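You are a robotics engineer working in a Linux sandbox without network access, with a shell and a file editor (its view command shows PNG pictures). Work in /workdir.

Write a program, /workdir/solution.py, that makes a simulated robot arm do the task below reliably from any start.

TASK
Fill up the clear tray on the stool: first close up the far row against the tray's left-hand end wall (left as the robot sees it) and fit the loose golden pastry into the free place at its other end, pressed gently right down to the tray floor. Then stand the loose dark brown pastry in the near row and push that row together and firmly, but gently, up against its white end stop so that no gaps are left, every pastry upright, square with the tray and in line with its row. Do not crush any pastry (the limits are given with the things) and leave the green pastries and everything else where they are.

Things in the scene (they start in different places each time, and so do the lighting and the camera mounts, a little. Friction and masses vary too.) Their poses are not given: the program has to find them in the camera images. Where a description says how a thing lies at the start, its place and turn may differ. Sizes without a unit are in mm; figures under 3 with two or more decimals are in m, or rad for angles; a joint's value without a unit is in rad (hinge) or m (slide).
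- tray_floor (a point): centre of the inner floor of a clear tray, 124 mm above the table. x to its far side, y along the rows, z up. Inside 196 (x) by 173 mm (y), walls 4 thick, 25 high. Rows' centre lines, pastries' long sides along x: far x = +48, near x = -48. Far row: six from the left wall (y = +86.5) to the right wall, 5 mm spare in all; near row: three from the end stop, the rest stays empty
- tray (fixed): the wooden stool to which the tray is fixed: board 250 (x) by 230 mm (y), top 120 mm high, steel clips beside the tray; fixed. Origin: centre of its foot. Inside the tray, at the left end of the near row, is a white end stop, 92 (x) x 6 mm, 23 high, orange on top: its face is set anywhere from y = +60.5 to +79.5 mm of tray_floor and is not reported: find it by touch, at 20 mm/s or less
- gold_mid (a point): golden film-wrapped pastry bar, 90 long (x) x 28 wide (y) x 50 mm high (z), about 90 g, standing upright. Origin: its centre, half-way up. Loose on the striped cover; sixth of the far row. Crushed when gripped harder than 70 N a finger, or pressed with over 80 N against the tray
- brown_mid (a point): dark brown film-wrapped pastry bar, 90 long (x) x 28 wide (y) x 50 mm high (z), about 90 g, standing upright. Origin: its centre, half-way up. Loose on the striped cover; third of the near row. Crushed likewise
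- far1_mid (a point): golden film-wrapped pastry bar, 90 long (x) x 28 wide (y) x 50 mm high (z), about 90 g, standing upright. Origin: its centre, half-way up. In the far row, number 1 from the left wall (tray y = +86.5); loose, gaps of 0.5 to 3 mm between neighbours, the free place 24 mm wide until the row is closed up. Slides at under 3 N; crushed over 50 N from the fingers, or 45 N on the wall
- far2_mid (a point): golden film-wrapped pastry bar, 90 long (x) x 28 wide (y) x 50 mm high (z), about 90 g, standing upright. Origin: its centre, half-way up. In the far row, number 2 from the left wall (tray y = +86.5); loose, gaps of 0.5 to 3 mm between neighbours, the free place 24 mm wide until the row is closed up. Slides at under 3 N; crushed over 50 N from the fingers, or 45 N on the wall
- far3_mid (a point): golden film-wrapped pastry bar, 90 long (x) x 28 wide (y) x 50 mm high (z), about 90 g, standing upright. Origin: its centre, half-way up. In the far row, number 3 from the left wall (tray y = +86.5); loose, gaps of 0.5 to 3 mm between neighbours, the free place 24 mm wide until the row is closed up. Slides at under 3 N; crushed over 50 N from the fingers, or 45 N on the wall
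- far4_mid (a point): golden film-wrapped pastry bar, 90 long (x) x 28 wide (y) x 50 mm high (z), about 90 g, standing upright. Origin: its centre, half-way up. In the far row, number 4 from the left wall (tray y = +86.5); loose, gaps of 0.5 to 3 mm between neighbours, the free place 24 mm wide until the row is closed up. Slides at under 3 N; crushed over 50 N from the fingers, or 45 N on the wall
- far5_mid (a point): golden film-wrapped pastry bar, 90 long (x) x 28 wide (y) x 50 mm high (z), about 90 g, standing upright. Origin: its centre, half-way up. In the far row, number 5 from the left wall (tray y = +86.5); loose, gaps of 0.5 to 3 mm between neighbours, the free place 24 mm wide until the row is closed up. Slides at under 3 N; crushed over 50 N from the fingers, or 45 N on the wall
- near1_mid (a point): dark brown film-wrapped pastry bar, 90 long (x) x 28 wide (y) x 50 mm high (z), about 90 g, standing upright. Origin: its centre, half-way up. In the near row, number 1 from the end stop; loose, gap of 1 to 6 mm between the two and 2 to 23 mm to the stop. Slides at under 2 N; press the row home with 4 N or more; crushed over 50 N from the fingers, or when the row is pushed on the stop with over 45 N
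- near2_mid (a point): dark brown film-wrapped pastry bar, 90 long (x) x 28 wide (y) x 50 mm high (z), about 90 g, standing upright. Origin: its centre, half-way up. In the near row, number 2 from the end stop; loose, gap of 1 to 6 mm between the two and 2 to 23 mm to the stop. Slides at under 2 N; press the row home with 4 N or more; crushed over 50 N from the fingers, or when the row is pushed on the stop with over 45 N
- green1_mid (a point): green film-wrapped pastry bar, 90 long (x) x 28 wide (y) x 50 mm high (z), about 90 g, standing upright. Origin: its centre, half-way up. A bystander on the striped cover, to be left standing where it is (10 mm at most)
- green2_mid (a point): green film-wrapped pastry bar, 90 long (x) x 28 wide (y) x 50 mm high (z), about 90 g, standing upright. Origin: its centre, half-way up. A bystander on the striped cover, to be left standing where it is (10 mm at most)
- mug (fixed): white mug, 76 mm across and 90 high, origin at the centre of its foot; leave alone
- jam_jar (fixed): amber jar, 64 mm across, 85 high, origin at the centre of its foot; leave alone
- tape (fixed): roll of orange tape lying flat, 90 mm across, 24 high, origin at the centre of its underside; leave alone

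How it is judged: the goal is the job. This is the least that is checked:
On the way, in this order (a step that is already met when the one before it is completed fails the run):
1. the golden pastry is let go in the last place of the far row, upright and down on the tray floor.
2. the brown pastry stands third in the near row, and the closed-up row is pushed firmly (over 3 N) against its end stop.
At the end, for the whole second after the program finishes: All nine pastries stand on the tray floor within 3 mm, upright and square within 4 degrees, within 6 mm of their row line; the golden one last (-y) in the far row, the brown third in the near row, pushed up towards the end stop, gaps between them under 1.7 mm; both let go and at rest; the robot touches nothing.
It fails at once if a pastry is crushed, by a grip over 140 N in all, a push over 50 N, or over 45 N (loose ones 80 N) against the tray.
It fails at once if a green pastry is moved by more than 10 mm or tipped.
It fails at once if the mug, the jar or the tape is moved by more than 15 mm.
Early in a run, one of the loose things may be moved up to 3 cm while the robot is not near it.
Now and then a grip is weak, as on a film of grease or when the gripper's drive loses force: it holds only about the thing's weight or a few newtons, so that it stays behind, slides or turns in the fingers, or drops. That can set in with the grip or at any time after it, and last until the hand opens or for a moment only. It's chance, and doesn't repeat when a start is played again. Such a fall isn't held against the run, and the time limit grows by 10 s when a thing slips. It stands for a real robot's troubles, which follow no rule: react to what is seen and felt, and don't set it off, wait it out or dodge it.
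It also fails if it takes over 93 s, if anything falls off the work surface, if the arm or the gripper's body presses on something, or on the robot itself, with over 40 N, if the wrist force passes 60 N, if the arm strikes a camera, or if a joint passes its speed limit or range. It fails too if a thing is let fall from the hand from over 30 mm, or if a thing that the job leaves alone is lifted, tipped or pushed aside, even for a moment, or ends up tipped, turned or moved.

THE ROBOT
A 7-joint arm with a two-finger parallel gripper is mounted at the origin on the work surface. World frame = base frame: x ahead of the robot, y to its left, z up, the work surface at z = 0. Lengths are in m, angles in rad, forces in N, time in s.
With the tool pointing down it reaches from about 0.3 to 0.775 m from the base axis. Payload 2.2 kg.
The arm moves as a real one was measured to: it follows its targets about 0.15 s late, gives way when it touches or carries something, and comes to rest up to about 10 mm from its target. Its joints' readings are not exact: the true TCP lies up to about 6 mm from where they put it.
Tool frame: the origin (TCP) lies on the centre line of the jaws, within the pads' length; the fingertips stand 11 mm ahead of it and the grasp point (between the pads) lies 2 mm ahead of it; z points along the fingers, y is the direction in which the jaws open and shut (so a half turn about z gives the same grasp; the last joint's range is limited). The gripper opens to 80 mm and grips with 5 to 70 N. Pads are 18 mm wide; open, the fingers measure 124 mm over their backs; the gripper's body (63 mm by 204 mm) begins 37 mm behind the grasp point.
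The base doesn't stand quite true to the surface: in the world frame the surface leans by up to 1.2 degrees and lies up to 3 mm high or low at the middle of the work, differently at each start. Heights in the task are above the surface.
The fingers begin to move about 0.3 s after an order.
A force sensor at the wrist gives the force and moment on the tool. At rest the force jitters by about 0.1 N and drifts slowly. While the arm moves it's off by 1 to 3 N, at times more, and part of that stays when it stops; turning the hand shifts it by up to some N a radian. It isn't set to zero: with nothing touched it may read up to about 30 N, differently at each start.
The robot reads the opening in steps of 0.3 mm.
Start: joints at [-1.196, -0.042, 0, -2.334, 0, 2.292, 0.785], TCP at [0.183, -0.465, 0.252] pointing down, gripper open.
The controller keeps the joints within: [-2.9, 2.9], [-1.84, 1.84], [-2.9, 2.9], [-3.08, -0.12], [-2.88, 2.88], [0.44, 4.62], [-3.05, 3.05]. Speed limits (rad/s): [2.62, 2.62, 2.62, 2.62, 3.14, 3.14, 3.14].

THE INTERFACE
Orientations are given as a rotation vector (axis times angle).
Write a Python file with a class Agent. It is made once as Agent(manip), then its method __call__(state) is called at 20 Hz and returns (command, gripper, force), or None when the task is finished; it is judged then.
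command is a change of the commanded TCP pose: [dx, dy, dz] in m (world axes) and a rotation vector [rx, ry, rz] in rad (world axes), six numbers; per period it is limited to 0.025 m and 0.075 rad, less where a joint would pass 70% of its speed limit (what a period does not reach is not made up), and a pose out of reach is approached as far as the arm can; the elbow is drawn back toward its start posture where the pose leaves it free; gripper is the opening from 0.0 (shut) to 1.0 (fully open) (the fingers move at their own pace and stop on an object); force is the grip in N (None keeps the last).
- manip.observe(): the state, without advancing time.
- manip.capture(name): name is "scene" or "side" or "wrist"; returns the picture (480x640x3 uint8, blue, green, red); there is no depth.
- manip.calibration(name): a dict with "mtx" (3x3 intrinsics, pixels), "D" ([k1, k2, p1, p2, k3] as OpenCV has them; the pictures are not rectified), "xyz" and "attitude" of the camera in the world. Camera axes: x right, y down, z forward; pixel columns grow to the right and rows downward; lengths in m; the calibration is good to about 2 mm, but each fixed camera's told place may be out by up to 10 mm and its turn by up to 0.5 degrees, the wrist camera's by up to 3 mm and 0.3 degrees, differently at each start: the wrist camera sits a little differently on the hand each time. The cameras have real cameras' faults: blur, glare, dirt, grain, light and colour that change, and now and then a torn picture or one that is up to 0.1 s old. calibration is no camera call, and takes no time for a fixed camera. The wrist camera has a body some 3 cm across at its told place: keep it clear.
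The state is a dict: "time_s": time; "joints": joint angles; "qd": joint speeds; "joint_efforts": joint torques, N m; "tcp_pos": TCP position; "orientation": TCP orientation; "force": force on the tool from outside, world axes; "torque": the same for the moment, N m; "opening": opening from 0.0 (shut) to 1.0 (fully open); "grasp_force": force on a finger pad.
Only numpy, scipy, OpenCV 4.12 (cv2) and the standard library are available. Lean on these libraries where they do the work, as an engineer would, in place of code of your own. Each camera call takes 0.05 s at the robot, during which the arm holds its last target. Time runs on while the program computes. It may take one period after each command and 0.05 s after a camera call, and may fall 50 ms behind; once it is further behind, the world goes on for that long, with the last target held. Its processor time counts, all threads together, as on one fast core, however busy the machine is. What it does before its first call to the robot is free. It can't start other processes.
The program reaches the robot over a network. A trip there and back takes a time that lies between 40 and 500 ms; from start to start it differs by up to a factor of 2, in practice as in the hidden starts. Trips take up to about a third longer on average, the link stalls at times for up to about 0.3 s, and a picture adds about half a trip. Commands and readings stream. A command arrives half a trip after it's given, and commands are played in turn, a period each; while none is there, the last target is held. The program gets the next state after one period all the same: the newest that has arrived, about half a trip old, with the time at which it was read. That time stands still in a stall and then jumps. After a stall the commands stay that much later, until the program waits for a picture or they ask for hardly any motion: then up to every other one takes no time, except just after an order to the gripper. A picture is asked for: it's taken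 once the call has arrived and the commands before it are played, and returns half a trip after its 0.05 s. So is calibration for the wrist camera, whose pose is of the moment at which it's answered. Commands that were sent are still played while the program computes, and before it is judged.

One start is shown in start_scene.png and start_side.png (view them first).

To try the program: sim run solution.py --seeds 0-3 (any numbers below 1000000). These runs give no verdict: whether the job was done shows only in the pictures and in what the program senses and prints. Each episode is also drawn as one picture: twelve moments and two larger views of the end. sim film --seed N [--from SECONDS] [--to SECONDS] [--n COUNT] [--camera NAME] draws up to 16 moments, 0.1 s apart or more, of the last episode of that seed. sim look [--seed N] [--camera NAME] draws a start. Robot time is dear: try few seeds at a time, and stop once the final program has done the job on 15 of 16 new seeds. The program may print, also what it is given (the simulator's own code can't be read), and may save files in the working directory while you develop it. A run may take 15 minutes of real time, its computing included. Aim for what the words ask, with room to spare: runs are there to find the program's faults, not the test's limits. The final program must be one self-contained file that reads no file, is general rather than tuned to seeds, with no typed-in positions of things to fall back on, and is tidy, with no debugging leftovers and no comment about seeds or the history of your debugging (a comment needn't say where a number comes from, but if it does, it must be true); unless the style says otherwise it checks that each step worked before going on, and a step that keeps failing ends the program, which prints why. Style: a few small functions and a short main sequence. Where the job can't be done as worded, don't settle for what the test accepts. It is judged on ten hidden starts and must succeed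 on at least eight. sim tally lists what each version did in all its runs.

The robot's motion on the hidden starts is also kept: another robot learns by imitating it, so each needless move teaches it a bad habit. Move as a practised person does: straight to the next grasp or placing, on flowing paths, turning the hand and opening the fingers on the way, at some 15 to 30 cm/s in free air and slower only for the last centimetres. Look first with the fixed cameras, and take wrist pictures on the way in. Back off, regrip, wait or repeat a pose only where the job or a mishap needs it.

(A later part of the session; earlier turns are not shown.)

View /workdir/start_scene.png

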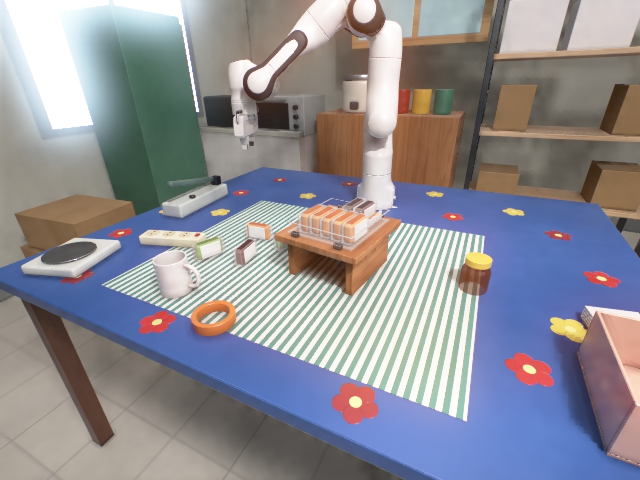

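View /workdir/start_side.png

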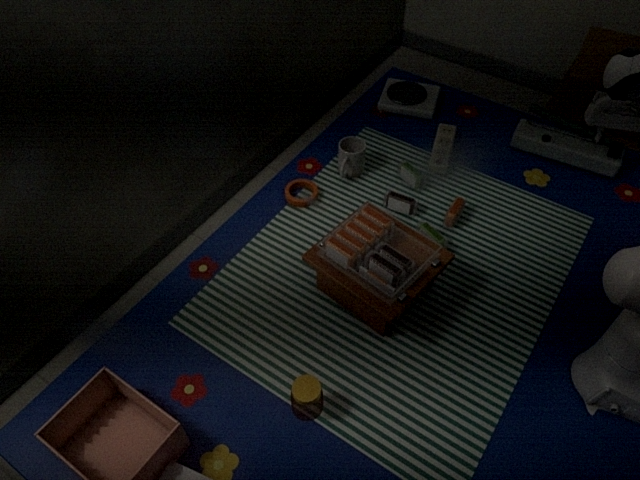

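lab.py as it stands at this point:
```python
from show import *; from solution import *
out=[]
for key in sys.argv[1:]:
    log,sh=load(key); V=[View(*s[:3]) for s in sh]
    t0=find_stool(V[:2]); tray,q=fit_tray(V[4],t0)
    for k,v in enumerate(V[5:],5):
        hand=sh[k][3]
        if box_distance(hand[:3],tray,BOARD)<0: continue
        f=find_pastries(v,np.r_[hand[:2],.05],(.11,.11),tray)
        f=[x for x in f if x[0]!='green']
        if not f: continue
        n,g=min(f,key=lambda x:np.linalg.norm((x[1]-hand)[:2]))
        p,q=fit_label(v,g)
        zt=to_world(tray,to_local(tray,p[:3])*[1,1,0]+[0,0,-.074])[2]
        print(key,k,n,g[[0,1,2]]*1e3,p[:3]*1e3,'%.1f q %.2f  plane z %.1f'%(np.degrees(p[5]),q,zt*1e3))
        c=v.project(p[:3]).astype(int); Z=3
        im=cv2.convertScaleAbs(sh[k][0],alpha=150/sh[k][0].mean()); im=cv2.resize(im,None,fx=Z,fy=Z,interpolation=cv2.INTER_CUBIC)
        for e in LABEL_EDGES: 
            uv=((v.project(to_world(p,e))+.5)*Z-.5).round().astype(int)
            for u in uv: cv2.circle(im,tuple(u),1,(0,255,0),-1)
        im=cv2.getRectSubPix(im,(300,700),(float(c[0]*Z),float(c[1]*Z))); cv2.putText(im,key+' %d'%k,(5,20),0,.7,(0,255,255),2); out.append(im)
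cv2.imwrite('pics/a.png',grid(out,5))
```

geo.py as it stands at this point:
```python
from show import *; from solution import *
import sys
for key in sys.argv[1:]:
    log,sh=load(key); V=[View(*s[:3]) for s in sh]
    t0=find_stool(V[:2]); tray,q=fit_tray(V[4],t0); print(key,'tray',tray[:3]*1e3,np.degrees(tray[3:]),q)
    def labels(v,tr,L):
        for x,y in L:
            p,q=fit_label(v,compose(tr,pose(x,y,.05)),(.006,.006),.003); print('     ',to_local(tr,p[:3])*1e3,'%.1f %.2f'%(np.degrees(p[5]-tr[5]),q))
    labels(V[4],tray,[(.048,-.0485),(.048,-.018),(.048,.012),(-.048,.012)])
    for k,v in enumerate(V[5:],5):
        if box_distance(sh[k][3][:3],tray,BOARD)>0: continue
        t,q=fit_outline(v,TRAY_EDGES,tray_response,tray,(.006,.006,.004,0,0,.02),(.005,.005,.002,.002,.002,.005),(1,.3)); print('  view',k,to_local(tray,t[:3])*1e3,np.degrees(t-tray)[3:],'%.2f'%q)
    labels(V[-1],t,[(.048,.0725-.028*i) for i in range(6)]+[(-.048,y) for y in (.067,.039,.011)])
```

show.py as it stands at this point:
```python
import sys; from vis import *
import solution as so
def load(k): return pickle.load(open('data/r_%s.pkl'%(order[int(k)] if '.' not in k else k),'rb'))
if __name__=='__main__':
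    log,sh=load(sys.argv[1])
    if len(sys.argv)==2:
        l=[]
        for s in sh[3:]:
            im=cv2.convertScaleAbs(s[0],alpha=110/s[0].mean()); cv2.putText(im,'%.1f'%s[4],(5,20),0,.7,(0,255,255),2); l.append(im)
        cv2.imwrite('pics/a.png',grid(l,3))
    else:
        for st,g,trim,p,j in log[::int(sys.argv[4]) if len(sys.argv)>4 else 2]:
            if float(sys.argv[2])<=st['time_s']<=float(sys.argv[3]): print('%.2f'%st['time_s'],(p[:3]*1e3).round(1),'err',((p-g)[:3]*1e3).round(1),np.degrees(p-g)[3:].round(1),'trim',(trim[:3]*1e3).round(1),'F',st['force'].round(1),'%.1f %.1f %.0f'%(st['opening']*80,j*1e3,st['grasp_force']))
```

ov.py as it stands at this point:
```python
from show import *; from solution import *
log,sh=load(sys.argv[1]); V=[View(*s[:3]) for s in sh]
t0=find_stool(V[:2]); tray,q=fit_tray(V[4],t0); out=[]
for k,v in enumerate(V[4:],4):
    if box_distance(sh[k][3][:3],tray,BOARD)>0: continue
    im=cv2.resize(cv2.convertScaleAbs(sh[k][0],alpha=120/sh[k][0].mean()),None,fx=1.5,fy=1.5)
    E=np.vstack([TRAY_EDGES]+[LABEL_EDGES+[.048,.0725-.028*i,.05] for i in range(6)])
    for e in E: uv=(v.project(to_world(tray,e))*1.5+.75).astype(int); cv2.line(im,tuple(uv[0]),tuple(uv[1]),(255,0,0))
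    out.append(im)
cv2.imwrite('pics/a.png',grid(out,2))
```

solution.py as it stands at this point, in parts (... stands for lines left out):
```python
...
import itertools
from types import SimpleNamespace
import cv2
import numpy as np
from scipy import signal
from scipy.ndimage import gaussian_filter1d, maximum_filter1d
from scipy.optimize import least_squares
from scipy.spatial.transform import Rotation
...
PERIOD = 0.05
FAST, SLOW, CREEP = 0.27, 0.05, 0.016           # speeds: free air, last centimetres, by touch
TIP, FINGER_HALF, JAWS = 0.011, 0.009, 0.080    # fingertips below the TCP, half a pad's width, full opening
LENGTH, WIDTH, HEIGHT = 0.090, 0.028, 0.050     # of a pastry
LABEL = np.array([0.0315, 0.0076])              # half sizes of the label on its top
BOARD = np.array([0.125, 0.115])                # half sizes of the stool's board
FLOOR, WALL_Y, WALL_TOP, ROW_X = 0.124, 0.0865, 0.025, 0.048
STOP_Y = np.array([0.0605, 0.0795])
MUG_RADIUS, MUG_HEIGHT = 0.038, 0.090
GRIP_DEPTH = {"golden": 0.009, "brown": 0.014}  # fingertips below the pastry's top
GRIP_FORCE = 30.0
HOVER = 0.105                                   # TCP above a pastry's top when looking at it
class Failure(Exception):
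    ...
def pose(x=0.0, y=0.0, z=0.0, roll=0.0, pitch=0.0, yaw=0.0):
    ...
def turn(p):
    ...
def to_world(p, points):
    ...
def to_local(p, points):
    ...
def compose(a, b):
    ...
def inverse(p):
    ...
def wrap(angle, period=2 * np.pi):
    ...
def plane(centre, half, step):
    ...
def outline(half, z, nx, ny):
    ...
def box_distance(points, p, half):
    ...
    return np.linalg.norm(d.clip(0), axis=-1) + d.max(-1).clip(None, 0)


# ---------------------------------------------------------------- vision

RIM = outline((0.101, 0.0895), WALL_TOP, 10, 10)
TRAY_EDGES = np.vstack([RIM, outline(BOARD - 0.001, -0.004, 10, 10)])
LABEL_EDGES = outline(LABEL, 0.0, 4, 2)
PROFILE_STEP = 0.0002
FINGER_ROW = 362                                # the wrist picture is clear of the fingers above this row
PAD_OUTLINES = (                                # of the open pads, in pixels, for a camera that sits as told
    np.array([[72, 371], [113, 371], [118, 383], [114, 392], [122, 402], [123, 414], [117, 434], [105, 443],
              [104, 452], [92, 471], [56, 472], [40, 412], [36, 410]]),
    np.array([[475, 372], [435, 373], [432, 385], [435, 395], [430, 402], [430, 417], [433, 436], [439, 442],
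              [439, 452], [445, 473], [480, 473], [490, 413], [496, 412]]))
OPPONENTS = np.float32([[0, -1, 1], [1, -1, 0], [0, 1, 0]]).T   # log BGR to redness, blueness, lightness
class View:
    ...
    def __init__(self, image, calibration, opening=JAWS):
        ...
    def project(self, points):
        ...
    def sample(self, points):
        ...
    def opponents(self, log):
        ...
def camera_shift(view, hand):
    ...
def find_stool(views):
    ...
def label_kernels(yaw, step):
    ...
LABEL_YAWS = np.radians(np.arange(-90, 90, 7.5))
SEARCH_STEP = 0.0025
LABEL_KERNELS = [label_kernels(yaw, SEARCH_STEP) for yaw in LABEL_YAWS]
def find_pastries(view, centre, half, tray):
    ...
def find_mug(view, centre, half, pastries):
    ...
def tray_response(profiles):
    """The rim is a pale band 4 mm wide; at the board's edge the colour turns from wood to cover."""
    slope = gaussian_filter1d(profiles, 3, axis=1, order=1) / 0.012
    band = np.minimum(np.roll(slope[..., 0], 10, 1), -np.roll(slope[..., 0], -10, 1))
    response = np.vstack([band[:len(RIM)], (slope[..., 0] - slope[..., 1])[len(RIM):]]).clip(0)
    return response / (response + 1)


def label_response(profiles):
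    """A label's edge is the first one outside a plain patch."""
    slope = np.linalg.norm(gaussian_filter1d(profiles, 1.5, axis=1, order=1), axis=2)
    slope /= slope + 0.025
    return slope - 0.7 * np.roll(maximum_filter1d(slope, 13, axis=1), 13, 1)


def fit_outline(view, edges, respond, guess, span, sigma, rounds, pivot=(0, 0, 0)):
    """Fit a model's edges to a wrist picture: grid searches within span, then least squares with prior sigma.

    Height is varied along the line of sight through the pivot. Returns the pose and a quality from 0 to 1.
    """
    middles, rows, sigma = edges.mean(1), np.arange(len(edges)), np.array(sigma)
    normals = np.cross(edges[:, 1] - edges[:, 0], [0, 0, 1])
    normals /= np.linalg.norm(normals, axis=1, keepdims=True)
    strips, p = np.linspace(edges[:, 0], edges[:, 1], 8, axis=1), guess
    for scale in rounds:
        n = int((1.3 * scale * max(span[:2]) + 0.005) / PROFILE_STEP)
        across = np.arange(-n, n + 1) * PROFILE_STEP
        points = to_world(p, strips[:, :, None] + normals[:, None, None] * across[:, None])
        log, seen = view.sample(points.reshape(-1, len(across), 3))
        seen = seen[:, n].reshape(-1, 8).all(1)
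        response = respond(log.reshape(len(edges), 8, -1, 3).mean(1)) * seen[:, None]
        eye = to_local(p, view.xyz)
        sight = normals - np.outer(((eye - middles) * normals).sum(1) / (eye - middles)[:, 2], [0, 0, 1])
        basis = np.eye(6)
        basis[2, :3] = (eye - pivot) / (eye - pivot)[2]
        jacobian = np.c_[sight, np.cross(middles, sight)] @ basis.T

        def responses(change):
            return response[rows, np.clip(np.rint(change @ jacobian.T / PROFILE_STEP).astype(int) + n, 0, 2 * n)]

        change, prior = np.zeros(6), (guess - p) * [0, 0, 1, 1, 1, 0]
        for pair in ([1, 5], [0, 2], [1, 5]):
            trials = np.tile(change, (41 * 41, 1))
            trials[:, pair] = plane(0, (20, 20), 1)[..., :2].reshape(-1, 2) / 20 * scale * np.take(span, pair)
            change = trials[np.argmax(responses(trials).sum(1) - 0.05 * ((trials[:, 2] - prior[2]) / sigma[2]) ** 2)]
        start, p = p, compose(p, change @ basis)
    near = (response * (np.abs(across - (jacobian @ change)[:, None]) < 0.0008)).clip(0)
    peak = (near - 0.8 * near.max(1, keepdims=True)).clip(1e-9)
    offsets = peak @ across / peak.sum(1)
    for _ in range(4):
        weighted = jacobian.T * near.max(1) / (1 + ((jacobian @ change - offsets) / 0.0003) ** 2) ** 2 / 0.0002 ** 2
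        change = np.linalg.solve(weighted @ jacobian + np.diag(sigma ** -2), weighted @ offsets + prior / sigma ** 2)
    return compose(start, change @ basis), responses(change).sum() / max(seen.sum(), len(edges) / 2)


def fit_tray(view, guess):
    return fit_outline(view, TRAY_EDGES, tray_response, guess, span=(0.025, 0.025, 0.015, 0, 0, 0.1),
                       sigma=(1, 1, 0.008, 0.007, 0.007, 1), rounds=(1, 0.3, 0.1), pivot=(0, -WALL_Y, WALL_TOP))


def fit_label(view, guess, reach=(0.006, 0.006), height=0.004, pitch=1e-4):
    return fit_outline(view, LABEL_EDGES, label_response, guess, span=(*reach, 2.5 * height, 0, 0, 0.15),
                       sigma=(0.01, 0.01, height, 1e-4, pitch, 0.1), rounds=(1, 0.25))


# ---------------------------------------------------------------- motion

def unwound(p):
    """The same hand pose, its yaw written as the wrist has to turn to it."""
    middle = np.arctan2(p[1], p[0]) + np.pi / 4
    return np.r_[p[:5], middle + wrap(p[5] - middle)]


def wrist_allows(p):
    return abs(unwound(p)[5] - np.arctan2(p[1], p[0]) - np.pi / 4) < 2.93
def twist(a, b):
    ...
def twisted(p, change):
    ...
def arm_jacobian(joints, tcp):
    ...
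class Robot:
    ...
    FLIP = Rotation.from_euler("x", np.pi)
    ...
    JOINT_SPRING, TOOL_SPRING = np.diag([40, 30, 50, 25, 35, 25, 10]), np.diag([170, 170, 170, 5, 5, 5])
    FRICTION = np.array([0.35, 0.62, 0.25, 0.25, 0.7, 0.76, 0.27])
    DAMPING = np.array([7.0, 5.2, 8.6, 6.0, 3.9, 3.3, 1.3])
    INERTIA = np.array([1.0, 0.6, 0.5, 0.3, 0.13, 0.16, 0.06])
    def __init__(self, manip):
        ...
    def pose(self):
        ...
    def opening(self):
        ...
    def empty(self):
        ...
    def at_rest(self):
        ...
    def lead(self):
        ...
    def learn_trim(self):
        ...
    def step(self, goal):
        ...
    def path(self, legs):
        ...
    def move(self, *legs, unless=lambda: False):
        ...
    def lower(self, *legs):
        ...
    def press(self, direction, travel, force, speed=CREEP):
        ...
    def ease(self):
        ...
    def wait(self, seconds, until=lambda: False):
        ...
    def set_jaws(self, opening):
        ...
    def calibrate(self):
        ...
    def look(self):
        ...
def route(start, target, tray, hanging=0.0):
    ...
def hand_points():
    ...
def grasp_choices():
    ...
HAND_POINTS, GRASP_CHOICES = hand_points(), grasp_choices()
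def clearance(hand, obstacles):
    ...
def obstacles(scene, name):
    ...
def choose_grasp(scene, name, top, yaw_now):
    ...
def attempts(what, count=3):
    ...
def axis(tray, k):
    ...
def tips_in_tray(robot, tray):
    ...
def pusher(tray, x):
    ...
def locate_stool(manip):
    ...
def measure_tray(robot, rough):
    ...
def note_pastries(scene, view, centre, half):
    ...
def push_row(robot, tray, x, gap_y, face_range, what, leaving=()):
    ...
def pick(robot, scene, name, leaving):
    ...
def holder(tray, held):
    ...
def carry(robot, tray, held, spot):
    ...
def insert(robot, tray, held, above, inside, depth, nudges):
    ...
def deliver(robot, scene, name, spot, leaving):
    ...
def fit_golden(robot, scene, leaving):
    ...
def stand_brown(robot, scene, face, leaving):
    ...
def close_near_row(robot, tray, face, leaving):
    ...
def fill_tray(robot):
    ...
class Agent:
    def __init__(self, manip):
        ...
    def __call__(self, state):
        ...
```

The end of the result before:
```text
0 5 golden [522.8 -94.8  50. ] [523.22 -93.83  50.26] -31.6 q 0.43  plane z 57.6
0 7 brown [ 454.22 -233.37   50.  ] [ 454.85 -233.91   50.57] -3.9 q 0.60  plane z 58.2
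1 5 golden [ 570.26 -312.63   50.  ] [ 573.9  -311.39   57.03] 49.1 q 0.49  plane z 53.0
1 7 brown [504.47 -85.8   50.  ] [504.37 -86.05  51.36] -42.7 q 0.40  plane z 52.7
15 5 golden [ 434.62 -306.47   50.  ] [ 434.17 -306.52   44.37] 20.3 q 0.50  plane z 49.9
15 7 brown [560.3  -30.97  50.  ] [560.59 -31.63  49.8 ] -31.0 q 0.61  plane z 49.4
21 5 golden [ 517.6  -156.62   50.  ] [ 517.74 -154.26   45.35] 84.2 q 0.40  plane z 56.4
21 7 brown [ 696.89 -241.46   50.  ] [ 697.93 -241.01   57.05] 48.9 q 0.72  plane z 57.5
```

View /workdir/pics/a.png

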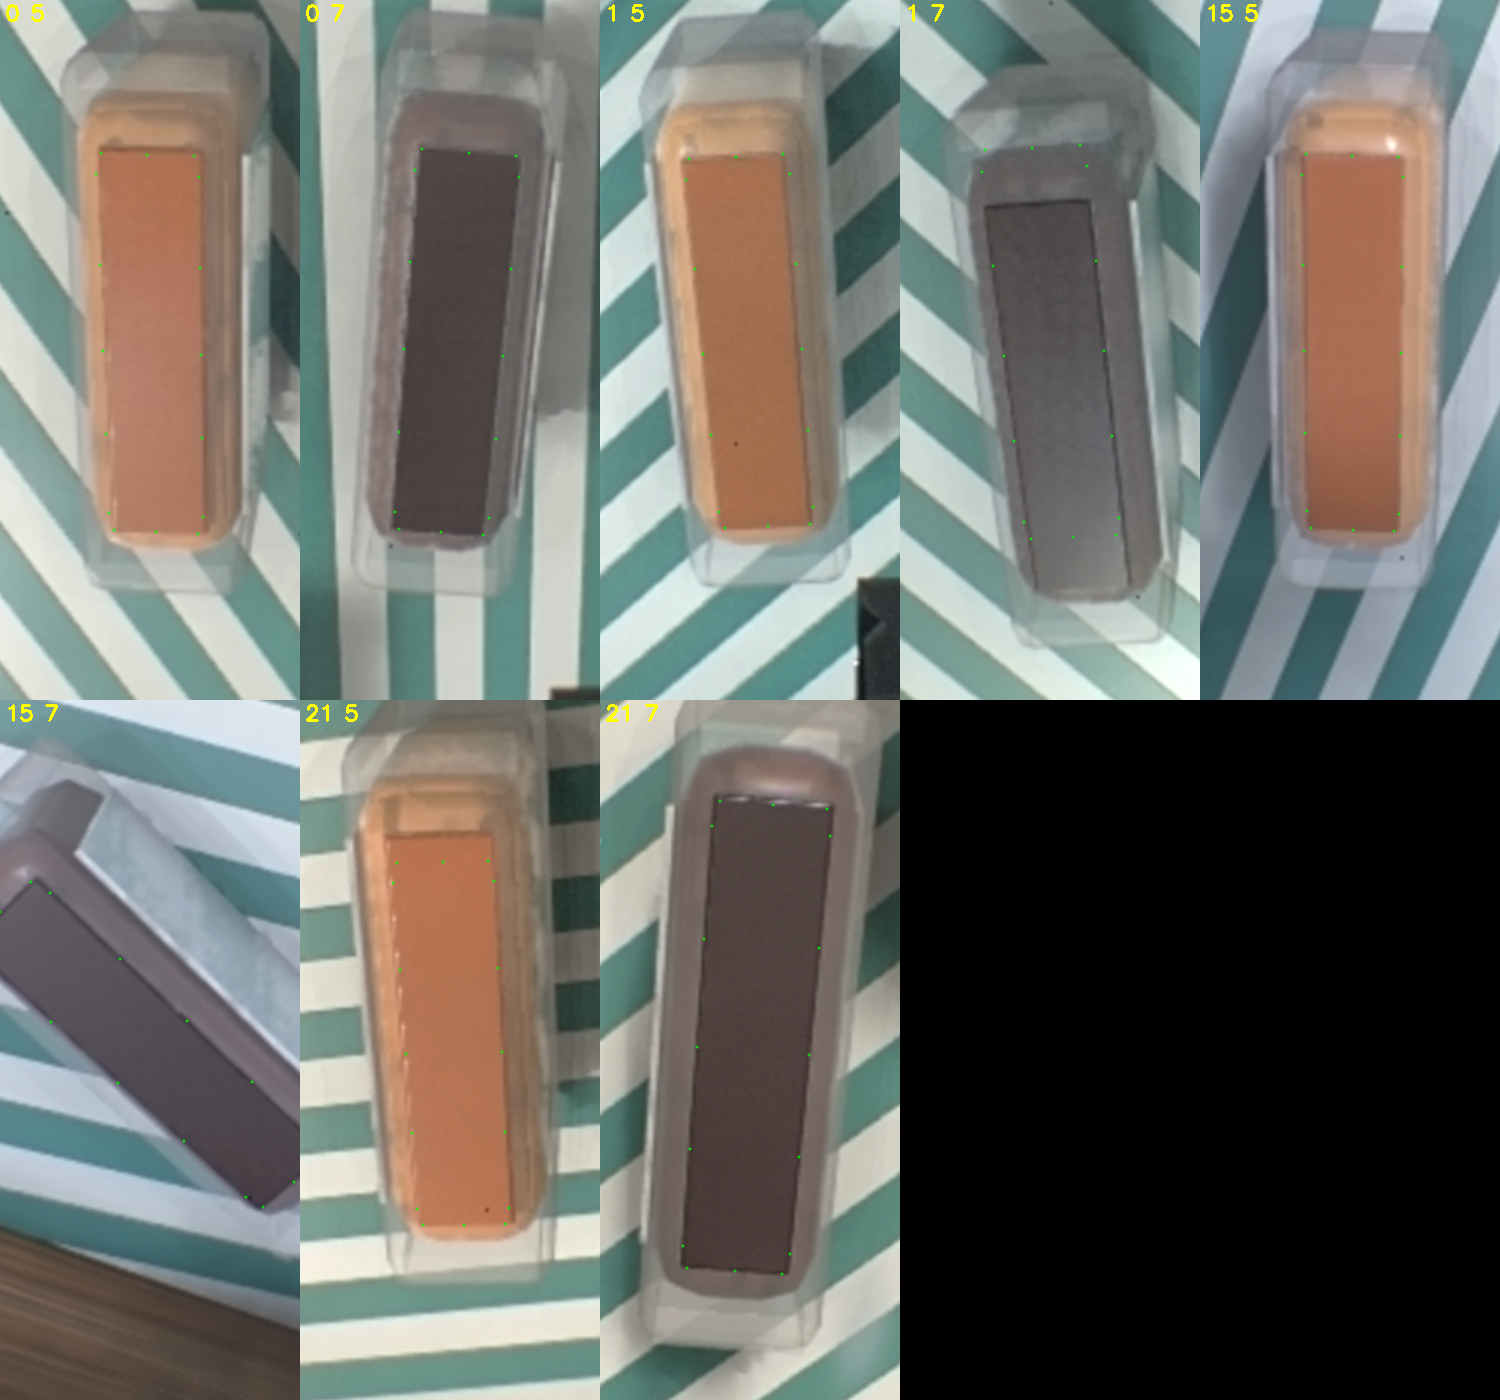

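```bash
cd /workdir && cp solution.py v8.py && cat > ed.py <<'E'
s=open('solution.py').read()
a=s.index('def label_response'); b=s.index('# ---------------------------------------------------------------- motion')
s=s[:a]+'''def label_response(profiles):
    """A label's edge is the first one outside a plain patch."""
    slope = np.linalg.norm(gaussian_filter1d(profiles, 1.5, axis=1, order=1), axis=2)
    slope /= slope + 0.025
    return slope - 0.7 * np.roll(maximum_filter1d(slope, 41, axis=1, origin=20), 7, 1)


def fit_outline(view, edges, respond, guess, span, sigma, rounds, pivot=(0, 0, 0)):
    """Fit a model's edges to a wrist picture: grid searches within span, then least squares with prior sigma.

    Height is varied along the line of sight through the pivot. Returns the pose and a quality from 0 to 1.
    """
    middles, rows, sigma = edges.mean(1), np.arange(len(edges)), np.array(sigma)
    normals = np.cross(edges[:, 1] - edges[:, 0], [0, 0, 1])
    normals /= np.linalg.norm(normals, axis=1, keepdims=True)
    strips, p = np.linspace(edges[:, 0], edges[:, 1], 8, axis=1), guess
    for scale in rounds:
        n = int((1.3 * scale * max(span[:2]) + 0.01) / PROFILE_STEP)
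        across = np.arange(-n, n + 1) * PROFILE_STEP
        points = to_world(p, strips[:, :, None] + normals[:, None, None] * across[:, None])
        log, seen = view.sample(points.reshape(-1, len(across), 3))
        seen = seen[:, n].reshape(-1, 8).all(1)
        response = respond(log.reshape(len(edges), 8, -1, 3).mean(1)) * seen[:, None]
        eye = to_local(p, view.xyz)
        sight = normals - np.outer(((eye - middles) * normals).sum(1) / (eye - middles)[:, 2], [0, 0, 1])
        basis = np.eye(6)
        basis[2, :3] = (eye - pivot) / (eye - pivot)[2]
        jacobian = np.c_[sight, np.cross(middles, sight)] @ basis.T

        def responses(offsets, which=rows):
            return response[which, np.clip(np.rint(offsets / PROFILE_STEP).astype(int) + n, 0, 2 * n)]

        # At each height and yaw the best x depends on the ends alone, and the best y on the sides alone.
        prior, trials = (guess - p) * [0, 0, 1, 1, 1, 0], np.zeros((21 * 21, 6))
        trials[:, [2, 5]] = plane(0, (10, 10), 1)[..., :2].reshape(-1, 2) / 10 * scale * np.take(span, [2, 5])
        total = -0.05 * ((trials[:, 2] - prior[2]) / sigma[2]) ** 2
        for k in (0, 1):
            which, shifts = rows[seen & (abs(normals[:, k]) > 0.5)], np.linspace(-1, 1, 41) * scale * span[k]
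            scores = responses((trials @ jacobian[which].T)[:, None] + np.outer(shifts, jacobian[which, k]), which).sum(2)
            trials[:, k], total = shifts[scores.argmax(1)], total + scores.max(1)
        change = trials[total.argmax()]
        start, p = p, compose(p, change @ basis)
    near = (response * (np.abs(across - (jacobian @ change)[:, None]) < 0.0008)).clip(0)
    peak = (near - 0.8 * near.max(1, keepdims=True)).clip(1e-9)
    offsets = peak @ across / peak.sum(1)
    for _ in range(4):
        weighted = jacobian.T * near.max(1) / (1 + ((jacobian @ change - offsets) / 0.0003) ** 2) ** 2 / 0.0002 ** 2
        change = np.linalg.solve(weighted @ jacobian + np.diag(sigma ** -2), weighted @ offsets + prior / sigma ** 2)
    return compose(start, change @ basis), responses(jacobian @ change).sum() / max(seen.sum(), len(edges) / 2)


def fit_tray(view, guess):
    return fit_outline(view, TRAY_EDGES, tray_response, guess, span=(0.025, 0.025, 0.015, 0, 0, 0.1),
                       sigma=(1, 1, 0.008, 0.007, 0.007, 1), rounds=(1, 0.3, 0.1), pivot=(0, -WALL_Y, WALL_TOP))


def fit_label(view, guess, reach=(0.015, 0.006), height=0.006, pitch=1e-4):
    return fit_outline(view, LABEL_EDGES, label_response, guess, span=(*reach, 2.5 * height, 0, 0, 0.15),
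                       sigma=(0.01, 0.01, height, 1e-4, pitch, 0.1), rounds=(1, 0.4, 0.15))


'''+s[b:]
s=s.replace("LABEL_EDGES = outline(LABEL, 0.0, 4, 2)","LABEL_EDGES = outline(LABEL, 0.0, 4, 3)")
open('solution.py','w').write(s)
E
python3 ed.py; python3 -c "
from scipy.ndimage import maximum_filter1d as m; import numpy as np
a=np.zeros(100);a[30]=1;print(np.nonzero(m(a,41,origin=20))[0][[0,-1]])"; python3 lab.py 0 1 15 21;  python3 geo.py 0 1 15 21
```

View /workdir/pics/a.png

```text
[ 0 70]
0 5 golden [522.8 -94.8  50. ] [523.27 -93.93  50.44] -31.6 q 0.44  plane z 57.6
0 7 brown [ 454.22 -233.37   50.  ] [ 454.93 -234.2    50.83] -4.7 q 0.52  plane z 58.0
1 5 golden [ 570.26 -312.63   50.  ] [ 573.99 -311.33   57.27] 49.1 q 0.49  plane z 52.6
1 7 brown [504.47 -85.8   50.  ] [498.6  -81.65  54.69] -42.2 q 0.44  plane z 52.4
15 5 golden [ 434.62 -306.47   50.  ] [ 433.99 -306.56   43.98] 20.3 q 0.50  plane z 49.9
15 7 brown [560.3  -30.97  50.  ] [560.59 -31.66  49.86] -31.0 q 0.62  plane z 49.6
21 5 golden [ 517.6  -156.62   50.  ] [ 516.2  -159.95   54.63] 83.1 q 0.42  plane z 56.8
21 7 brown [ 696.89 -241.46   50.  ] [ 697.94 -240.99   57.24] 48.9 q 0.72  plane z 58.0
0 tray [562.5  257.1  129.47] [-0.33 -0.46 -8.33] 0.4051681801124855
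      [ 45.61 -49.86  51.09] 0.2 0.40
      [ 49.21 -18.92  51.18] -0.8 0.39
      [49.23  9.89 50.92] -0.0 0.28
      [-49.34  14.09  47.95] 0.4 0.53
  view 6 [-2.08  1.64  5.65] [-0.04 -0.08 -0.04] 0.33
  view 8 [1.22 2.01 0.39] [ 0.09  0.01 -0.12] 0.26
  view 9 [-2.76 -0.31  1.96] [ 0.08 -0.06 -0.08] 0.42
      [49.32 73.36 50.56] -0.4 0.42
      [47.02 45.99 52.75] 0.1 0.48
      [49.18 17.72 51.12] 0.1 0.43
      [48.44 -9.08 52.68] -0.0 0.54
      [ 39.25 -47.48  50.05] -12.0 0.00
      [ 39.25 -75.47  50.05] -12.0 0.00
      [-48.49  64.62  52.42] -0.1 0.66
      [-48.66  35.96  50.54] 0.7 0.61
      [-45.13   8.17  50.6 ] 0.7 0.64
1 tray [512.33 276.26 126.07] [-0.05  0.03 10.33] 0.41488739296242044
      [ 49.62 -49.37  50.68] 0.1 0.41
      [ 47.03 -17.49  48.46] -0.5 0.36
      [47.81 12.47 50.46] -0.1 0.41
      [-49.06  12.67  50.73] -1.4 0.39
  view 6 [-0.91  1.42  5.8 ] [-0.03 -0.1   0.  ] 0.37
  view 8 [7.44 1.73 2.31] [-0.06  0.   -0.09] 0.21
  view 9 [-0.75  2.9   2.72] [ 0.03 -0.02 -0.16] 0.37
      [48.76 73.67 46.71] -0.1 0.39
      [49.76 44.21 47.22] -0.1 0.39
      [49.56 15.45 46.5 ] 0.1 0.45
      [ 48.3  -13.01  48.07] 0.1 0.50
      [ 52.4  -41.22  47.58] 0.5 0.59
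      [ 48.83 -73.24  50.  ] -1.2 0.50
      [-46.6   59.63  48.52] -1.8 0.49
      [-49.93  31.8   49.24] -4.2 0.41
      [-45.7    7.83  49.84] -9.0 0.49
15 tray [590.9  130.12 123.06] [-0.19 -0.41 -7.97] 0.4192888895670573
      [ 46.58 -49.85  53.06] -0.0 0.46
      [ 46.8  -21.5   54.47] 0.6 0.47
      [47.44  9.34 53.08] 0.8 0.45
      [-51.5   13.74  47.67] 1.7 0.57
  view 6 [-1.75 -0.09  3.9 ] [-0.01 -0.07  0.17] 0.35
  view 8 [-6.07  1.49 -0.23] [ 0.01 -0.    0.16] 0.20
      [39.26 64.39 50.04] -12.0 0.00
      [39.26 36.4  50.04] -12.0 0.00
      [39.26  8.41 50.04] -12.0 0.00
      [ 39.26 -19.58  50.04] -12.0 0.00
      [ 39.26 -47.57  50.04] -12.0 0.00
      [ 39.26 -75.56  50.04] -12.0 0.00
      [-56.71  58.9   50.04] -12.0 0.00
      [-56.71  30.9   50.04] -12.0 0.00
      [-56.71   2.91  50.04] -12.0 0.00
21 tray [492.05 250.34 127.44] [-0.43 -0.24 -7.31] 0.3955962657928467
      [ 49.34 -46.97  48.89] -0.3 0.39
      [ 48.31 -17.75  49.3 ] -0.2 0.43
      [50.19 11.52 50.85] 1.1 0.38
      [-48.28  12.23  49.68] -0.1 0.66
  view 6 [0.1  0.38 5.26] [-0.03 -0.08  0.55] 0.34
  view 8 [2.58 2.69 3.59] [-0.09  0.01  0.48] 0.21
  view 9 [-0.88  1.07 -2.56] [0.02 0.07 0.39] 0.44
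      [51.36 73.71 50.87] -0.1 0.46
      [52.05 45.46 53.6 ] -0.0 0.47
      [52.97 17.07 52.53] 0.1 0.42
      [ 49.61 -10.81  53.63] 0.0 0.44
      [ 39.28 -47.54  49.97] -12.0 0.00
      [ 39.28 -75.54  49.97] -12.0 0.00
      [-54.55  74.99  50.05] 13.3 0.06
      [-48.5   38.36  49.88] -0.9 -0.04
      [-46.65  11.13  49.85] 0.9 -0.05
```

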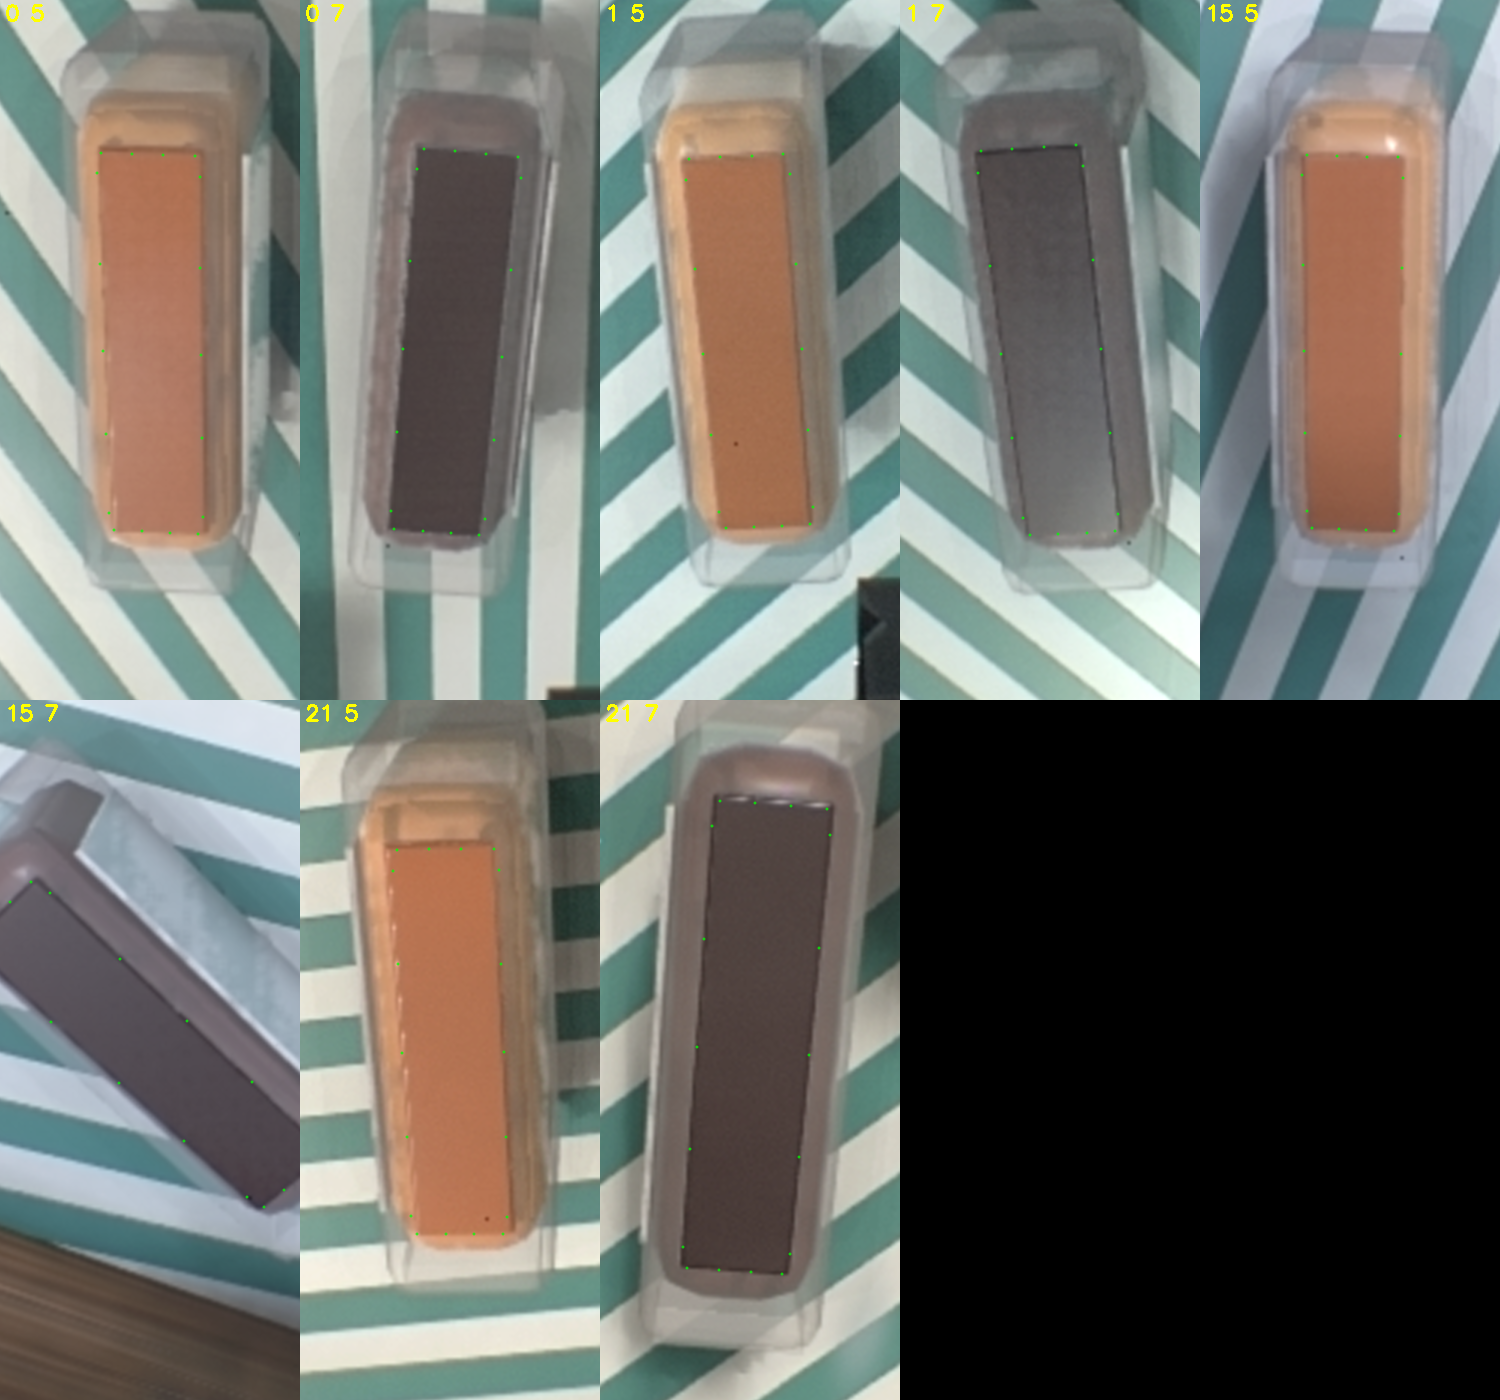

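```bash
cd /workdir && cat > cal.py <<'E'
from show import *; import solution as so; from solution import *
np.set_printoptions(precision=1,suppress=True,linewidth=170)
D=[]
for key in ['0','1','15','21']:
    log,sh=load(key); V=[View(*s[:3]) for s in sh]; D.append((V,sh,find_stool(V[:2])))
for rim,board in [((.101,.0895),(.124,.114)),((.1,.0885),(.124,.114)),((.1,.0885),(.123,.113)),((.1,.0885),(.125,.115)),((.1,.0885),None)]:
    so.RIM=outline(rim,.025,10,10); so.TRAY_EDGES=np.vstack([so.RIM,outline(board or (.124,.114),-.004,10,10)])
    print(rim,board)
    for V,sh,t0 in D:
        tray,q=fit_tray(V[4],t0); r='%s %s %.2f'%(tray[:3]*1e3,np.degrees(tray[3:]),q)
        for k in (4,6,9):
            if k>=len(V): continue
            E=so.TRAY_EDGES if board else so.RIM
            t,q=fit_outline(V[k],E,tray_response,tray,(.006,.006,.006,0,0,.02),(.005,.005,.005,.004,.004,.005),(1,.3)); r+=' | %s %.2f'%(to_local(tray,t[:3])*1e3,q)
        print('  ',r)
        z=[]
        for k,L in ((4,[(.048,-.0485),(.048,-.018),(-.048,.012)]),(6,[(.048,-.0115),(.048,.0165)]),(9,[(.048,.0725-.028*i) for i in range(4)])):
            if k<len(V): z.append(' '.join(str(to_local(tray,fit_label(V[k],compose(tray,pose(x,y,.05)),(.006,.006),.005)[0][:3])[1:]*1e3) for x,y in L))
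        print('        ',' | '.join(z))
E
python3 cal.py; python3 ov.py 21
```

View /workdir/pics/a.png

```text
(0.101, 0.0895) (0.124, 0.114)
   [562.5 257.1 129.5] [-0.3 -0.5 -8.3] 0.41 | [-0.2 -0.1  0.1] 0.41 | [-1.9  1.8 10.2] 0.35 | [-2.9 -0.5  2.2] 0.43
         [-49.3  50.9] [-19.   51.2] [14.2 47.8] | [-7.3 44.5] [19.5 48.8] | [73.4 53.4] [45.6 55. ] [17.3 53.3] [-9.5 54.8]
   [512.3 276.3 126.1] [-0.   0.  10.3] 0.41 | [-0.   0.1  0.2] 0.41 | [-0.7  1.4  9.5] 0.40 | [-0.8  2.4  2.8] 0.36
         [-49.4  50.7] [-17.3  47.9] [12.6 50.8] | [-9.6 51.1] [21.8 45.9] | [66.1 49.3] [47.  49.6] [18.7 48.3] [-9.5 48.8]
   [590.9 130.1 123.1] [-0.2 -0.4 -8. ] 0.42 | [-0.  -0.   0.1] 0.42 | [-1.5  0.2  7.6] 0.34 | [-6.  -6.4  0.1] 0.00
         [-49.9  53.2] [-21.6  54.6] [14.  47.5] | [-12.6  52.3] [16.2 50.7] | [64.3 50. ] [36.3 50. ] [ 8.3 50. ] [-19.6  50. ]
   [492.  250.3 127.4] [-0.4 -0.2 -7.3] 0.40 | [-0.1  0.1 -0.4] 0.41 | [0.3 0.7 9. ] 0.35 | [-1.1  1.1 -3.3] 0.44
         [-46.9  48.7] [-17.8  49.5] [12.2 49.7] | [-5.5 42.2] [18.1 49. ] | [74.7 48.2] [46.9 51. ] [18.5 50. ] [-9.4 51. ]
(0.1, 0.0885) (0.124, 0.114)
   [562.6 256.3 130.8] [-0.3  0.1 -8.4] 0.40 | [ 0.1 -0.2  0.4] 0.41 | [-2.   1.8  6. ] 0.35 | [-5.1  1.5 -3.6] 0.38
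         [-49.2  50.8] [-17.9  50.8] [15.3 45.4] | [-6.4 43.6] [19.9 48.7] | [74.3 53.2] [46.7 54.8] [18.6 53.2] [-8.1 54.8]
   [512.9 275.1 127.5] [-0.5  0.3 10.3] 0.43 | [ 0.1 -0.1 -0.3] 0.44 | [-0.9  1.7  2.5] 0.40 | [-1.6  3.5  3.3] 0.34
         [-48.2  49.2] [-16.8  46.8] [13.5 49.1] | [-9.2 50.5] [22.1 45.7] | [77.1 49.1] [47.9 48.9] [18.9 48.5] [-9.  48.4]
   [593.5 129.3 116.3] [-0.2 -0.1 -8. ] 0.41 | [ 0.  -0.  -0.1] 0.41 | [-4.3 -0.6  6.1] 0.35 | [-6.  -6.8  0.2] 0.02
         [-49.3  60. ] [-21.   61.5] [20.6 43.8] | [-11.7  58.5] [17.  57.4] | [64.5 50. ] [36.5 50. ] [ 8.5 50. ] [-19.5  50. ]
   [491.7 249.6 129. ] [-0.5 -0.  -7. ] 0.43 | [-0.   0.1 -0.4] 0.42 | [0.7 0.6 3. ] 0.35 | [-1.7  2.7 -5.2] 0.45
         [-47.5  50.7] [-17.5  48.1] [13.3 47.8] | [-5.4 41.7] [18.3 48. ] | [74.7 47.5] [47.4 50.1] [19. 49.] [-8.8 50. ]
(0.1, 0.0885) (0.123, 0.113)
   [562.3 256.  131.7] [-0.3 -0.4 -8.3] 0.41 | [-0.1 -0.1 -0.3] 0.41 | [-0.9  2.   9.1] 0.36 | [-3.1  1.8  1.9] 0.43
         [-48.7  48.8] [-17.6  49.2] [15.4 45.6] | [-6.9 43.9] [19.9 47.7] | [74.6 51.2] [46.7 52.9] [18.5 51.3] [-8.3 52.8]
   [512.7 275.  128.3] [-0.1 -0.  10.3] 0.42 | [-0.  -0.1  0. ] 0.43 | [0.2 1.7 8. ] 0.40 | [-1.6  3.5  2.3] 0.37
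         [-48.2  48.5] [-16.2  45.7] [13.7 48.8] | [-8.6 49.2] [22.8 43.9] | [77.9 46.8] [48.5 47.2] [19.6 46.6] [-8.5 47.1]
   [591.1 128.9 124.9] [-0.3 -0.3 -8. ] 0.42 | [-0.   0.   0.1] 0.42 | [-0.8  0.4  7.2] 0.35 | [-6.1 -0.  -1.9] 0.00
         [-48.8  51.4] [-20.4  52.9] [14.6 45.5] | [-11.7  51. ] [17.4 49. ] | [64.5 50. ] [36.5 50. ] [ 8.5 50. ] [-19.5  50. ]
   [492.1 249.3 129.6] [-0.4 -0.3 -7.2] 0.41 | [-0.  -0.3 -0.2] 0.42 | [1.2 0.8 7.5] 0.36 | [-1.6  3.  -3.4] 0.45
         [-46.9  49.8] [-16.8  47.2] [13.3 47.6] | [-4.8 40.6] [19.3 46.5] | [76.1 46.2] [47.8 48.8] [19.4 47.7] [-8.4 48.9]
(0.1, 0.0885) (0.125, 0.115)
   [564.1 256.8 127.2] [ 0.   0.1 -8.5] 0.37 | [-1.7 -0.3  3.6] 0.38 | [-4.2  1.2  3.2] 0.35 | [-6.9  0.4 -1.9] 0.39
         [-49.5  54.3] [-18.3  53.9] [14.9 48.6] | [-6.1 45.8] [20.8 50.2] | [74.  55.7] [46.2 58.2] [18.2 56.7] [-8.6 58.3]
   [512.6 275.4 128.3] [-0.1 -0.  10.2] 0.40 | [ 0.  -0.1  0.2] 0.39 | [-1.4  1.6 -4.7] 0.39 | [-1.4  3.8  1.1] 0.31
         [-48.2  48.4] [-16.2  45.6] [13.3 48.9] | [-9.1 49.6] [22.5 44. ] | [77.7 46.8] [48.2 47.3] [19.4 46.6] [-8.7 47. ]
   [593.7 129.5 115.6] [ 0.2 -0.1 -8. ] 0.40 | [ 0.   0.1 -0.2] 0.40 | [-4.9 -0.4  3.6] 0.36 | [-6.  -4.4 -0.2] 0.02
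         [-49.3  61. ] [-20.9  62.3] [21.3 43.1] | [-11.4  58.9] [17.1 57.9] | [64.3 50. ] [36.3 50. ] [ 8.3 50. ] [-19.7  50. ]
   [491.8 250.  127.9] [-0.3  0.2 -7. ] 0.40 | [-0.1 -0.1  0.4] 0.40 | [-0.   0.2 -1.7] 0.35 | [-2.1  2.  -5.6] 0.40
         [-47.6  51.8] [-17.7  49.6] [13.2 48.4] | [-5.2 41.8] [18.4 48.7] | [74.5 48.7] [47.2 51.4] [18.9 50.4] [-8.9 51.5]
(0.1, 0.0885) None
   [562.6 256.3 130.8] [-0.3  0.1 -8.4] 0.40 | [-0.  -0.1  0.7] 0.45 | [-2.9  1.6  0.2] 0.36 | [-3.2  1.1  2.8] 0.55
         [-49.2  50.8] [-17.9  50.8] [15.3 45.4] | [-6.4 43.6] [19.9 48.7] | [74.3 53.2] [46.7 54.8] [18.6 53.2] [-8.1 54.8]
   [512.9 275.1 127.5] [-0.5  0.3 10.3] 0.43 | [-0.1  0.   0.8] 0.54 | [-1.2  1.8 -0. ] 0.45 | [-1.7  2.8  3.9] 0.39
         [-48.2  49.2] [-16.8  46.8] [13.5 49.1] | [-9.2 50.5] [22.1 45.7] | [77.1 49.1] [47.9 48.9] [18.9 48.5] [-9.  48.4]
   [593.5 129.3 116.3] [-0.2 -0.1 -8. ] 0.41 | [ 0.1  0.1 -0.2] 0.47 | [-5.5 -0.7 -0.8] 0.39 | [-6. -6. -0.] 0.00
         [-49.3  60. ] [-21.   61.5] [20.6 43.8] | [-11.7  58.5] [17.  57.4] | [64.5 50. ] [36.5 50. ] [ 8.5 50. ] [-19.5  50. ]
   [491.7 249.6 129. ] [-0.5 -0.  -7. ] 0.43 | [0.5 0.  0.9] 0.52 | [0.4 0.6 0.2] 0.37 | [0.4 2.1 2.2] 0.52
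         [-47.5  50.7] [-17.5  48.1] [13.3 47.8] | [-5.4 41.7] [18.3 48. ] | [74.7 47.5] [47.4 50.1] [19. 49.] [-8.8 50. ]
```

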